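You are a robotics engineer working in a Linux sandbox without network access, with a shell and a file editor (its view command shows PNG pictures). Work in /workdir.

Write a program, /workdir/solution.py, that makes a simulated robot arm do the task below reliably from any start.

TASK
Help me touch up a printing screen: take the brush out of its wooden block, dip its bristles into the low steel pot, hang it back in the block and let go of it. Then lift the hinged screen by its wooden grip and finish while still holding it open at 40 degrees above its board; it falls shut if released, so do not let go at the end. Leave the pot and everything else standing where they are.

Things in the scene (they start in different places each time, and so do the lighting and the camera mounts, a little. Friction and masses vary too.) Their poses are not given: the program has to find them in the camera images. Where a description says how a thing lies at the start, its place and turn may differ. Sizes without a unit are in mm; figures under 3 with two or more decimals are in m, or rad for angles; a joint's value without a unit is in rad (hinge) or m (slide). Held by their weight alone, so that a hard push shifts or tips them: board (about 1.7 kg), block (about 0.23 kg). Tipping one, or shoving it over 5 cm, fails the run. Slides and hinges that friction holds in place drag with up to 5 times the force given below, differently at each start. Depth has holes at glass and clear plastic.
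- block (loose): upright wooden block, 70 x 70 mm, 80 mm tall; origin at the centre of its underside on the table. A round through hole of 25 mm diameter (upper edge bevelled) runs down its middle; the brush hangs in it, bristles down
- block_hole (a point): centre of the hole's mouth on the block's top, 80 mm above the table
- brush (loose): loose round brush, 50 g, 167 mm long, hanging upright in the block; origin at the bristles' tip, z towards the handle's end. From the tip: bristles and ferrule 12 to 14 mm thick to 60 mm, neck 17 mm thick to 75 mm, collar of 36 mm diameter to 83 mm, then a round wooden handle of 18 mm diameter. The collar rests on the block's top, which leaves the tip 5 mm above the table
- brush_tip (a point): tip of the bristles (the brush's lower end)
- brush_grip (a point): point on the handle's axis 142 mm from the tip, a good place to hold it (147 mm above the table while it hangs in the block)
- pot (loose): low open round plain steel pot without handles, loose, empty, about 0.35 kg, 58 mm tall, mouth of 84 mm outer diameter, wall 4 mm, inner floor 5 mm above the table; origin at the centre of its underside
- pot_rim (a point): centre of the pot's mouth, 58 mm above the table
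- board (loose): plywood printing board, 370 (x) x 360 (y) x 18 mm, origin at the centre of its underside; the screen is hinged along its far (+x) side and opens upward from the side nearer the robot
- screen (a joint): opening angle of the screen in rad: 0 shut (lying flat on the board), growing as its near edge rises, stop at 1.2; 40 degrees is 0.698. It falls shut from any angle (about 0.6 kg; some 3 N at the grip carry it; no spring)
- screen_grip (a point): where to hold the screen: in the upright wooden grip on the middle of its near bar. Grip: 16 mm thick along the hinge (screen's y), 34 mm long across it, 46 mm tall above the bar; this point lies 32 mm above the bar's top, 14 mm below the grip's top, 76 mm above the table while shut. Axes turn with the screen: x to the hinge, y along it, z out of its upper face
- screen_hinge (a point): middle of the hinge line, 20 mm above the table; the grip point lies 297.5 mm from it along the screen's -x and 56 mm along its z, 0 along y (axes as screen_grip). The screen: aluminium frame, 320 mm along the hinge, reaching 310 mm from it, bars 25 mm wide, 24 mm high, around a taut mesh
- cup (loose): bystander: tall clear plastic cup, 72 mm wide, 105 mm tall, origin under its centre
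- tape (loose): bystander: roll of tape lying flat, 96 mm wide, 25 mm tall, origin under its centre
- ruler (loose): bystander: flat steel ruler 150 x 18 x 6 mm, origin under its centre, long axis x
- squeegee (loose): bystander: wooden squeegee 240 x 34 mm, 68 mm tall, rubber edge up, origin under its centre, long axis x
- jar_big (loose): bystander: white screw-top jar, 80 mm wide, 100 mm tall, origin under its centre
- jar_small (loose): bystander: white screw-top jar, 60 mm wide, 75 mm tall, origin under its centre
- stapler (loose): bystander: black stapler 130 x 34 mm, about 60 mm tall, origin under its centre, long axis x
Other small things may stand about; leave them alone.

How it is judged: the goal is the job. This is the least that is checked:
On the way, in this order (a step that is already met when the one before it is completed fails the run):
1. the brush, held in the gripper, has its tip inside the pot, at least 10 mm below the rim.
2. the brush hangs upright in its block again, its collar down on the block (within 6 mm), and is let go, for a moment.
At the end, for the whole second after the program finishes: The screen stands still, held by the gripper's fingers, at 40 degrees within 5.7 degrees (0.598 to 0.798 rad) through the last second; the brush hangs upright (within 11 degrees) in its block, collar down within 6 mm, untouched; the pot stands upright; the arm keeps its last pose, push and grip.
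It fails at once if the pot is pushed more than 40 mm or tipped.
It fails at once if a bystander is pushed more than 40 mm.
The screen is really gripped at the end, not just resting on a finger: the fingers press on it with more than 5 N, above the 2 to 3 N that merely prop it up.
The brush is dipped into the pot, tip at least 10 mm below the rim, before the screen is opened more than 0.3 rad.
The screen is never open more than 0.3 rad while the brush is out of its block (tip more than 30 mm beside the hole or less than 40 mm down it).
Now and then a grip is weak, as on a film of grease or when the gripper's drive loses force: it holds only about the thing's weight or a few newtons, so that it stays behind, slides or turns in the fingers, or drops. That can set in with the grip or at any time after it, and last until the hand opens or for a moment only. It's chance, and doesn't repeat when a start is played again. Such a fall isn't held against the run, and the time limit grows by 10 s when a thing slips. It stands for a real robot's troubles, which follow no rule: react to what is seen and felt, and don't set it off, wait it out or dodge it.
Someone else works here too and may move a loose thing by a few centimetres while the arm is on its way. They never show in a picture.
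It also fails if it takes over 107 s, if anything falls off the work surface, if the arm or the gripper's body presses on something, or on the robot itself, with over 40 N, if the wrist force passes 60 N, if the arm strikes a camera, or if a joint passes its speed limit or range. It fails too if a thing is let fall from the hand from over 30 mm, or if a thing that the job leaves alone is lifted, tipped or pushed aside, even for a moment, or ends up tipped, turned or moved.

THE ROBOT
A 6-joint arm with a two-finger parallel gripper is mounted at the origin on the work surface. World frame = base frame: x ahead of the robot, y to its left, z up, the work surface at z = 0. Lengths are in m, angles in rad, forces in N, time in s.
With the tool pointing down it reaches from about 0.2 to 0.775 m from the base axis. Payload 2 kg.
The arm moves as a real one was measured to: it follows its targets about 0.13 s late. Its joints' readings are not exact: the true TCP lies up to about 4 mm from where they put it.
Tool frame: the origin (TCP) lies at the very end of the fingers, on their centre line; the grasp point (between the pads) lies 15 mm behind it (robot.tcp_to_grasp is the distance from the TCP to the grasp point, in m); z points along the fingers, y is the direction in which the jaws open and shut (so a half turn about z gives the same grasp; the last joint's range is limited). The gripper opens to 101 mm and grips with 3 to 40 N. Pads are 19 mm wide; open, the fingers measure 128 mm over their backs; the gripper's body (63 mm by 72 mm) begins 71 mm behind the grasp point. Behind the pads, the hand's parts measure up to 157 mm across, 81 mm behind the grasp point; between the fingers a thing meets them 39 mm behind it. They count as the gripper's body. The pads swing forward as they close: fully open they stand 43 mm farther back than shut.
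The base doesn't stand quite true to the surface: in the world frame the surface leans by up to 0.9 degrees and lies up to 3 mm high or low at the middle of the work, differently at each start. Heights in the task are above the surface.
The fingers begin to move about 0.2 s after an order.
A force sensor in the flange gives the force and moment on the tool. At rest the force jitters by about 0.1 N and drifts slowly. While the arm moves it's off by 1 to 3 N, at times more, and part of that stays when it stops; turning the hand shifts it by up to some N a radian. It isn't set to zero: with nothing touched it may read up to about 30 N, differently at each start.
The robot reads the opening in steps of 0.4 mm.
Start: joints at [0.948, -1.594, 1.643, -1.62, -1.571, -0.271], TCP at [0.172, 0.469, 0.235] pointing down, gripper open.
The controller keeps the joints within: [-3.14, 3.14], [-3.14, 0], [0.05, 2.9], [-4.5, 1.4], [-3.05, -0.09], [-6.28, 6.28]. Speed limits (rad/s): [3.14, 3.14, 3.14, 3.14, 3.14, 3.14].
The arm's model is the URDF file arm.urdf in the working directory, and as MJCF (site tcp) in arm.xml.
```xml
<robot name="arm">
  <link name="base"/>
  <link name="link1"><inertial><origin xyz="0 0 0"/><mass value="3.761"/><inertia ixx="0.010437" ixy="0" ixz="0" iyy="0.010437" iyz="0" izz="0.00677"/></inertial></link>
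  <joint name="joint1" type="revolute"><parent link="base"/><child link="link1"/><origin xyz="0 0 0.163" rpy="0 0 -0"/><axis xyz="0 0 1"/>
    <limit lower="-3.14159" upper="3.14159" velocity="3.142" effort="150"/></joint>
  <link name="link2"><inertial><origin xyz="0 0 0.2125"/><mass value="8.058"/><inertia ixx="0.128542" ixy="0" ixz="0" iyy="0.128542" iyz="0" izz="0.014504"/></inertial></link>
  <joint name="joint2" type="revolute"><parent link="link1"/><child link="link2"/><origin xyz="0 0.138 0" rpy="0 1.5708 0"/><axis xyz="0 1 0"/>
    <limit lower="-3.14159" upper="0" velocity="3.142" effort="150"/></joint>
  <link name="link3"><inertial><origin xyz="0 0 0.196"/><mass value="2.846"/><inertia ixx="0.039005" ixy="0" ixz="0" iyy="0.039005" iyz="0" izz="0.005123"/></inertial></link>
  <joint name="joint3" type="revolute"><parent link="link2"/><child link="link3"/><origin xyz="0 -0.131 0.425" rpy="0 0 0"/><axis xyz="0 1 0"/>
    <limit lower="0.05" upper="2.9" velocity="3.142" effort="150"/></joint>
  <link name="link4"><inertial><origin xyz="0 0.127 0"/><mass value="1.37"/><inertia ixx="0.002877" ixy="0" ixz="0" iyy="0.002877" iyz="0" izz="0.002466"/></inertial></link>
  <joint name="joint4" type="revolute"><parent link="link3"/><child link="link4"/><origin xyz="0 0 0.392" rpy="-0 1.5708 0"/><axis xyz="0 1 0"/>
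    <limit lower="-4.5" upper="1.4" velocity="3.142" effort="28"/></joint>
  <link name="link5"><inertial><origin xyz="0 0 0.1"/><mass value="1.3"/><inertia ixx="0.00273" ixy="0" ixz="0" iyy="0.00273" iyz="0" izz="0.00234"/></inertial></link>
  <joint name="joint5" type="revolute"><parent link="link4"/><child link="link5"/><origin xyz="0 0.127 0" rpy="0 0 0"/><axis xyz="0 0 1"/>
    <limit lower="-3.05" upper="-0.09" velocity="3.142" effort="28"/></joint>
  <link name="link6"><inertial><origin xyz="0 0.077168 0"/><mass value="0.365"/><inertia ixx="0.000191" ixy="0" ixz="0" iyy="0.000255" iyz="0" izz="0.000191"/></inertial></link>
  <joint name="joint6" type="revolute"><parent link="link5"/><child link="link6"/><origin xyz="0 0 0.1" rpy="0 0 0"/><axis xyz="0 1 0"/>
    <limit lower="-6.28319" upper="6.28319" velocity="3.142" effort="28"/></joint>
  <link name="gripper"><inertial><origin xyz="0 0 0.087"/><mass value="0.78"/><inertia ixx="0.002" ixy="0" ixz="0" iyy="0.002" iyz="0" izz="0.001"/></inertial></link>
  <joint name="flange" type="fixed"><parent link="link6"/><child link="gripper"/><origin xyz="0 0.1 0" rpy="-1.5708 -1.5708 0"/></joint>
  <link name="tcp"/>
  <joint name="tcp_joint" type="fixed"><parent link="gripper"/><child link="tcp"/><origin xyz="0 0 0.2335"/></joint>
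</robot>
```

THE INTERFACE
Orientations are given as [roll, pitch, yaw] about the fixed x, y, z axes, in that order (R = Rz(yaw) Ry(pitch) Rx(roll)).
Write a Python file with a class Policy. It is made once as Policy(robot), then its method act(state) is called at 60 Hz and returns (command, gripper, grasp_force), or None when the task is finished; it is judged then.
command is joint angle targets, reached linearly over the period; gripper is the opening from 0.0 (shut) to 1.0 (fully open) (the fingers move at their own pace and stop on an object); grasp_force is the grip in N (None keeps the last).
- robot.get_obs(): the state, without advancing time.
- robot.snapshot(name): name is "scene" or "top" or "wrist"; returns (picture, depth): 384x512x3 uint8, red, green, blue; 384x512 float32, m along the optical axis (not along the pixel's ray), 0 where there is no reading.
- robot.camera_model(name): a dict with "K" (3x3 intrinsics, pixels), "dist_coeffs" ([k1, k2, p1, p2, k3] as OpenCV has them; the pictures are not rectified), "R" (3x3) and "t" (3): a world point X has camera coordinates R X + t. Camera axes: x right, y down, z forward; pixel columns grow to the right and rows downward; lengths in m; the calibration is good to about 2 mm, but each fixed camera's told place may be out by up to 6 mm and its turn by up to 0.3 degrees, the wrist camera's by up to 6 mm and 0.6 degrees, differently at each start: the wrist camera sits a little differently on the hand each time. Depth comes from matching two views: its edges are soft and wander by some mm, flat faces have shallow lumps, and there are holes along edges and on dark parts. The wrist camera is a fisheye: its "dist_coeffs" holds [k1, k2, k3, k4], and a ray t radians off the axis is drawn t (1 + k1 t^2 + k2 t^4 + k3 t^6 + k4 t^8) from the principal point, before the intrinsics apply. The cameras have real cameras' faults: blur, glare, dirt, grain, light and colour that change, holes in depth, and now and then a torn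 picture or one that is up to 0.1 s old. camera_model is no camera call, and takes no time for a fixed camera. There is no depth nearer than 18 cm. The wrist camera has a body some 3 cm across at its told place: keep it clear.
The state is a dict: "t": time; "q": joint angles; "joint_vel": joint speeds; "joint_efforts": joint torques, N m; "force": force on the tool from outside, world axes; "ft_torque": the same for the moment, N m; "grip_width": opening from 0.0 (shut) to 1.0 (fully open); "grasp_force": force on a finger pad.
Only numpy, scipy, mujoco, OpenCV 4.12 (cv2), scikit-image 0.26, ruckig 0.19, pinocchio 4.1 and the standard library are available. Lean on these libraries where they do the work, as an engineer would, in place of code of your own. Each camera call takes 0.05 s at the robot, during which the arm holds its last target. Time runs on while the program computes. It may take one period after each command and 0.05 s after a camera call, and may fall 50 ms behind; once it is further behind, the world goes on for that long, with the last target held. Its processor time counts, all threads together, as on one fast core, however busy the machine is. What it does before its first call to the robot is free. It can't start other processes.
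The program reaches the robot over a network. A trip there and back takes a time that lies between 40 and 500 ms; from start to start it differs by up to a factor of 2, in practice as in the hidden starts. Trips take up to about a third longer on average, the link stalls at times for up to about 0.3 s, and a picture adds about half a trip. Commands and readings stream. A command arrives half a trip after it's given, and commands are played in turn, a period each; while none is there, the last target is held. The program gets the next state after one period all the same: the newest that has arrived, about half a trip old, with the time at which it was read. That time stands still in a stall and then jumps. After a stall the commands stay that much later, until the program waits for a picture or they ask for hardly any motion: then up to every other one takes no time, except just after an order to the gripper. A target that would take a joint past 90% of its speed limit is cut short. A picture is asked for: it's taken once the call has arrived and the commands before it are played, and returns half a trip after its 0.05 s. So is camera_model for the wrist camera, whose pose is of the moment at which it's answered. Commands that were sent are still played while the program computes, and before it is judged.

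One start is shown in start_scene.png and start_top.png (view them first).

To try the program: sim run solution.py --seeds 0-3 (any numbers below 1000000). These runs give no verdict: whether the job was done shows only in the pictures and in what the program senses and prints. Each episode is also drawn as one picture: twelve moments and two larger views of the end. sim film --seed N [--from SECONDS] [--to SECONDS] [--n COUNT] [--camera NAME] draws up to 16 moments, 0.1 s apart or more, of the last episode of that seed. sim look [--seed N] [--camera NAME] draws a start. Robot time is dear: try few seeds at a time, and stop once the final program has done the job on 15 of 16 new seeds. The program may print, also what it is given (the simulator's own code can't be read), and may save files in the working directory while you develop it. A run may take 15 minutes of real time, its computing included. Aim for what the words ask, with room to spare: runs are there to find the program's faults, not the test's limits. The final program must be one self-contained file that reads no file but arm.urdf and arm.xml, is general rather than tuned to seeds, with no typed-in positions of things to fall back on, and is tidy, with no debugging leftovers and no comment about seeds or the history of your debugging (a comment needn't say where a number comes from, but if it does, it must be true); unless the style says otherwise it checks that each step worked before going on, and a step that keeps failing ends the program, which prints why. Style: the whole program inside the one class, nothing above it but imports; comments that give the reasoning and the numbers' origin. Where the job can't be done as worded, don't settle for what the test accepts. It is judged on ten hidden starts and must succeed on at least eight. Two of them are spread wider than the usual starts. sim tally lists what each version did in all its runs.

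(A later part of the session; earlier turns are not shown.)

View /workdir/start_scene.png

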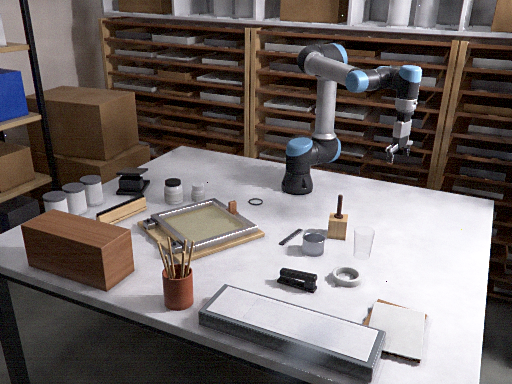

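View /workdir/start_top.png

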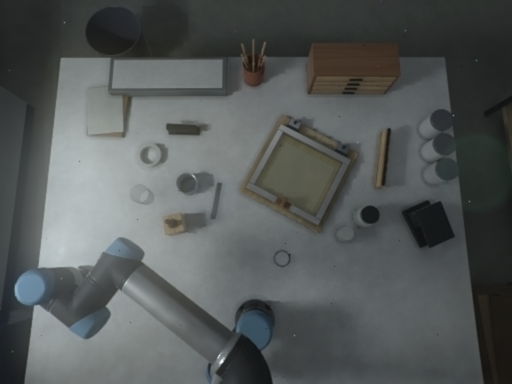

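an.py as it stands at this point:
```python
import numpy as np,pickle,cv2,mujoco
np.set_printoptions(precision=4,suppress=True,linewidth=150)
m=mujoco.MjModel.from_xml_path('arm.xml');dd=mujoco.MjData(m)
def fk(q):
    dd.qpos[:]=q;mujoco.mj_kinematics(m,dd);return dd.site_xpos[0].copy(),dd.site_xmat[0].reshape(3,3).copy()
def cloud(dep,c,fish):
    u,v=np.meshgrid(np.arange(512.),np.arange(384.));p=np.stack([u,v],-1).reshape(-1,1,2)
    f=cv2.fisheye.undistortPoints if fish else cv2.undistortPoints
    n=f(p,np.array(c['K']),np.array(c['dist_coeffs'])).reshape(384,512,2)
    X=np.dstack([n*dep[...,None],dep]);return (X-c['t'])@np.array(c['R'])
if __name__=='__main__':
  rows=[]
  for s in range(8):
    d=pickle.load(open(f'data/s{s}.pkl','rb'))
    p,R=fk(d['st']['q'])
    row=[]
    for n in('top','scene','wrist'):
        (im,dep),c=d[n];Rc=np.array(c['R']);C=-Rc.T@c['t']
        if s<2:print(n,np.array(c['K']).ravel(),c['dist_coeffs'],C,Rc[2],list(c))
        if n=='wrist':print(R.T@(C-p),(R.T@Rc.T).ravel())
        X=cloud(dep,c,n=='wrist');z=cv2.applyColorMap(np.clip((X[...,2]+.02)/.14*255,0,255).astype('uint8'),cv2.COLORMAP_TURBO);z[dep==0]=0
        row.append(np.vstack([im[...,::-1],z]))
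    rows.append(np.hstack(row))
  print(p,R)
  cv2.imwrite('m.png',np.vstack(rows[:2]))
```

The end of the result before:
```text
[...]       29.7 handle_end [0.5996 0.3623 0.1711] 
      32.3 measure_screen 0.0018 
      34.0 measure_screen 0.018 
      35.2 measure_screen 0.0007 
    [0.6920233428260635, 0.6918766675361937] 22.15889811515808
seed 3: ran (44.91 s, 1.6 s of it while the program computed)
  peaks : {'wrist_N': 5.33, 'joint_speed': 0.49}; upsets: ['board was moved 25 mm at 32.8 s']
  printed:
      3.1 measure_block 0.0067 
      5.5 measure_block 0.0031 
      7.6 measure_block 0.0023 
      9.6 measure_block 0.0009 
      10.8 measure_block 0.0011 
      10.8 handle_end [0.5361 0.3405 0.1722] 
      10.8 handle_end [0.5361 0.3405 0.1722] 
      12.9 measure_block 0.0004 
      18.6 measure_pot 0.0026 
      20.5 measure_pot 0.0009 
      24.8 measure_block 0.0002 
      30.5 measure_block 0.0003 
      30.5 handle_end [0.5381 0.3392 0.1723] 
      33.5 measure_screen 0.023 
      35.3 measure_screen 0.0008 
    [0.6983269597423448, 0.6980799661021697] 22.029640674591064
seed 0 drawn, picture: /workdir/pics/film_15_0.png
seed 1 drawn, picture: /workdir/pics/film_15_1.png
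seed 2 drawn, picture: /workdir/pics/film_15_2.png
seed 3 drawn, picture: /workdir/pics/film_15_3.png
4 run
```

View /workdir/pics/film_15_0.png

```bash
cd /workdir; cat > an5.py <<'E'
from an import *
import sys
rows=[]
for s in sys.argv[1:]:
    L,T=pickle.load(open(f'data/run{s}.pkl','rb'));r=[]
    print(s,L[1]['cam']-L[-1]['cam'],[round(e['to'][2]*1e3,1) for e in L])
    for e in [e for e in L if e['holding']=='brush'][:5]:
        v=e['v'];d=e['dep'];z=cv2.applyColorMap(np.clip((d-.17)/.25*255,0,255).astype('uint8'),cv2.COLORMAP_TURBO);z[d==0]=0
        sl=np.s_[160:250,228:288];a=cv2.resize(np.hstack([e['im'][...,::-1][sl],z[sl]]),None,fx=3,fy=3,interpolation=0)
        P=(v['points']-v['place'])@v['turn'];P=P[(abs(P[:,1])<.022)&(abs(P[:,0])<.045)&(P[:,2]<.17)]
        b=np.full((360,360,3),255,'uint8');tip,ax=e['held']
        for k in(0,1):
            for p in P: cv2.circle(b,(int(90+180*k+p[k]*2000),int(20+p[2]*2000)),1,(0,0,0) if abs(p[1])<.005 else (255,150,0),-1)
            for s0,s1,rr in((0,.06,.0065),(.06,.075,.0085),(.075,.083,.018),(.083,.167,.009)):
                cv2.rectangle(b,(int(90+180*k+(tip[k]-rr)*2000),int(20+(tip[2]-s0)*2000)),(int(90+180*k+(tip[k]+rr)*2000),int(20+(tip[2]-s1)*2000)),(0,0,255))
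        r.append(np.vstack([a,b]))
    rows.append(np.hstack(r+[r[0]*0]*(5-len(r))))
cv2.imwrite('m.png',np.vstack(rows))
E
python an5.py 0 1 2; python - <<'E'
from an import *
L,T=pickle.load(open('data/run0.pkl','rb'))
print(np.round(T[T[:,0]>11.5][::18,:6],1))
E
```

View /workdir/m.png

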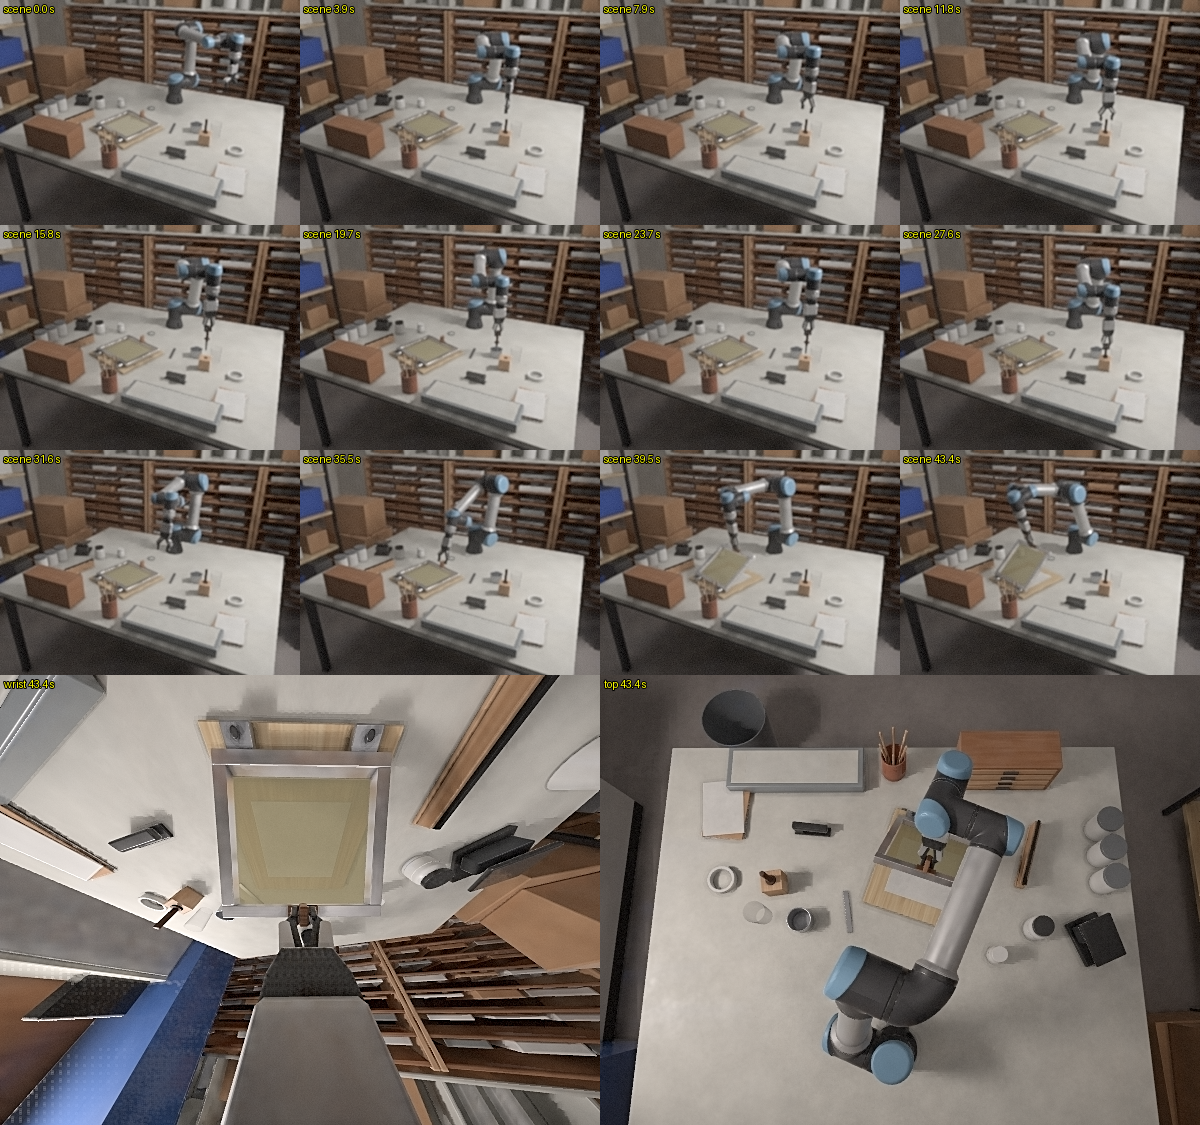

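```text
0 [-0.0021  0.003  -0.0051] [np.float64(3.9), np.float64(4.8), np.float64(2.7), np.float64(4.1), np.float64(4.6), np.float64(-0.4), np.float64(-0.5), np.float64(-0.4), np.float64(-0.4), np.float64(-0.4), np.float64(-0.3), np.float64(-0.4), np.float64(-0.3), np.float64(0.3), np.float64(0.3), np.float64(0.3), np.float64(0.9), np.float64(0.8)]
1 [-0.0016 -0.0037 -0.0034] [np.float64(3.2), np.float64(5.6), np.float64(4.3), np.float64(5.5), np.float64(5.7), np.float64(2.4), np.float64(2.5), np.float64(2.3), np.float64(0.8), np.float64(0.8), np.float64(1.0), np.float64(0.8), np.float64(2.3), np.float64(2.4), np.float64(4.3), np.float64(4.6), np.float64(4.7), np.float64(4.3), np.float64(4.4)]
2 [-0.0037  0.0001 -0.0028] [np.float64(-2.9), np.float64(-2.0), np.float64(-4.9), np.float64(-3.2), np.float64(-2.6), np.float64(-5.4), np.float64(-5.7), np.float64(-5.2), np.float64(-4.6), np.float64(-4.9), np.float64(-4.4), np.float64(-5.3), np.float64(-5.4), np.float64(-4.5), np.float64(-4.8), np.float64(-4.8), np.float64(-5.0), np.float64(-4.8), np.float64(-4.8)]
[[ 11.5   6.6   3.2  -9.1  56.1   0. ]
 [ 11.8   6.3   2.4  -8.4  56.1   0. ]
 [ 12.2   7.7   3.2  -9.3  56.1   0. ]
 [ 12.9   6.5   3.9  -8.2  56.1   0. ]
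 [ 13.2   6.4   3.9  -8.6  43.6   0. ]
 [ 13.5   6.1   4.2  -7.7  17.2  17.4]
 [ 13.8   6.2   4.3  -7.5  17.2  17.4]
 [ 14.1   5.6   3.8  -9.7  17.2  17.4]
 [ 14.4   7.    2.   -9.3  17.2  17.4]
 [ 14.7   6.7   3.2 -10.2  17.2  17.4]
 [ 15.    6.2   3.9  -9.4  17.2  17.4]
 [ 15.6   6.4   3.   -9.7  17.2  17.4]
 [ 15.9   8.2   4.7  -9.7  17.2  17.4]
 [ 16.2   6.9   3.  -10.7  17.2  17.4]
 [ 16.5   5.8   4.1  -8.7  17.2  17.4]
 [ 16.8   7.1   3.9  -9.4  17.2  17.4]
 [ 17.1   7.2   4.3  -8.3  17.2  17.4]
 [ 17.4   6.2   2.6 -10.1  17.2  17.4]
 [ 17.7   6.    4.1  -9.5  17.2  17.4]
 [ 18.4   6.5   4.1  -8.7  17.2  17.4]
 [ 18.7   6.4   3.7  -8.7  17.2  17.4]
 [ 19.    6.6   2.7  -9.5  17.2  17.4]
 [ 19.3   5.8   3.3  -9.5  17.2  17.4]
 [ 20.    6.8   3.8  -8.3  17.2  17.4]
 [ 20.3   6.9   3.7  -8.8  17.2  17.4]
 [ 20.6   6.9   3.8 -10.6  17.2  17.4]
 [ 20.8   6.5   3.1  -9.3  17.2  17.4]
 [ 21.2   7.1   3.4  -9.   17.2  17.4]
 [ 21.8   6.8   4.   -9.8  17.2  17.4]
 [ 22.1   6.2   2.1  -8.9  17.2  17.4]
 [ 22.4   7.2   5.1  -9.4  17.2  17.4]
 [ 22.7   6.5   3.3  -9.1  17.2  17.4]
 [ 23.    6.    3.2  -9.   17.2  17.4]
 [ 23.3   6.3   3.7  -9.   17.2  17.4]
 [ 23.6   7.7   3.2  -9.3  17.2  17.4]
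 [ 24.4   6.8   3.8  -9.4  17.2  17.4]
 [ 24.7   6.4   4.3  -8.5  17.2  17.4]
 [ 25.    6.4   3.6  -8.8  17.2  17.4]
 [ 25.3   6.8   2.5  -9.1  17.2  17.4]
 [ 25.6   6.6   3.5  -9.2  17.2  17.4]
 [ 25.9   6.5   3.6  -9.   17.2  17.4]
 [ 26.2   6.5   3.5  -8.4  17.2  17.4]
 [ 26.5   6.8   3.3  -9.   17.2  17.4]
 [ 26.8   6.7   2.9  -9.2  17.2  17.4]
 [ 26.9   6.6   3.9  -9.4  17.2  17.4]
 [ 27.4   6.5   3.5  -8.9  17.2  17.4]
 [ 27.7   6.7   4.   -9.2  17.2  17.4]
 [ 27.9   6.1   3.4  -8.9  17.2  17.4]
 [ 28.2   6.3   3.4  -8.4  45.5   0. ]
 [ 28.4   6.    3.8  -8.1  56.1   0. ]
 [ 28.9   6.5   3.8  -8.3  56.1   0. ]
 [ 29.1   7.9   2.7  -9.5  56.1   0. ]
 [ 29.5   7.1   4.   -9.   56.1   0. ]
 [ 30.2   6.8   3.6  -9.5  56.1   0. ]
 [ 30.5   7.5   4.5  -9.3  56.1   0. ]
 [ 30.8   7.1   6.5  -9.4  56.1   0. ]
 [ 31.1   7.5   1.1  -8.9  56.1   0. ]
 [ 31.4   7.2   0.7  -7.3  56.1   0. ]
 [ 31.7   9.9   0.8  -7.3  56.1   0. ]
 [ 32.    8.1  -2.8  -6.9  56.1   0. ]
 [ 32.7   8.6  -3.   -6.7  56.1   0. ]
 [ 33.    8.5  -2.8  -6.   56.1   0. ]
 [ 33.3   9.5  -3.8  -5.1  56.1   0. ]
 [ 33.6   9.8  -2.7  -6.6  56.1   0. ]
 [ 34.5   8.6  -3.3  -5.5  56.1   0. ]
 [ 34.7   8.7  -3.4  -5.2  56.1   0. ]
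 [ 35.1   9.   -3.2  -6.6  56.1   0. ]
 [ 35.3   8.6  -3.3  -5.2  56.1   0. ]
 [ 35.7   9.2  -2.7  -6.3  56.1   0. ]
 [ 36.4   8.4  -3.   -5.2  56.1   0. ]
 [ 36.7   8.6  -2.5  -5.8  36.3   0. ]
 [ 37.    6.3  -1.7  -2.6  15.4  21.5]
 [ 37.3   6.4  -2.   -2.5  15.4  21.5]
 [ 37.6  11.6  -4.7 -12.7  15.4  22.2]
 [ 37.9   4.6  -2.7  -8.2  15.4  22.8]
 [ 38.2   4.4  -3.5  -9.3  15.4  22.8]
 [ 38.5   4.2  -3.1  -9.8  15.4  22.7]
 [ 38.8   4.6  -3.9 -11.1  15.4  22.6]
 [ 39.1   4.1  -2.9 -11.6  15.4  22.5]
 [ 39.4   4.   -4.5 -11.2  15.4  22.5]
 [ 39.7   4.7  -4.2 -11.6  15.4  22.5]
 [ 40.    4.8  -4.3 -13.3  15.4  22.5]
 [ 40.3   3.2  -3.7 -11.8  15.4  22.6]
 [ 40.6   4.9  -4.3 -13.6  15.4  22.4]
 [ 41.2   4.9  -4.3 -13.6  15.4  22.4]
 [ 41.5   5.   -4.5 -13.5  15.4  22.4]]
```

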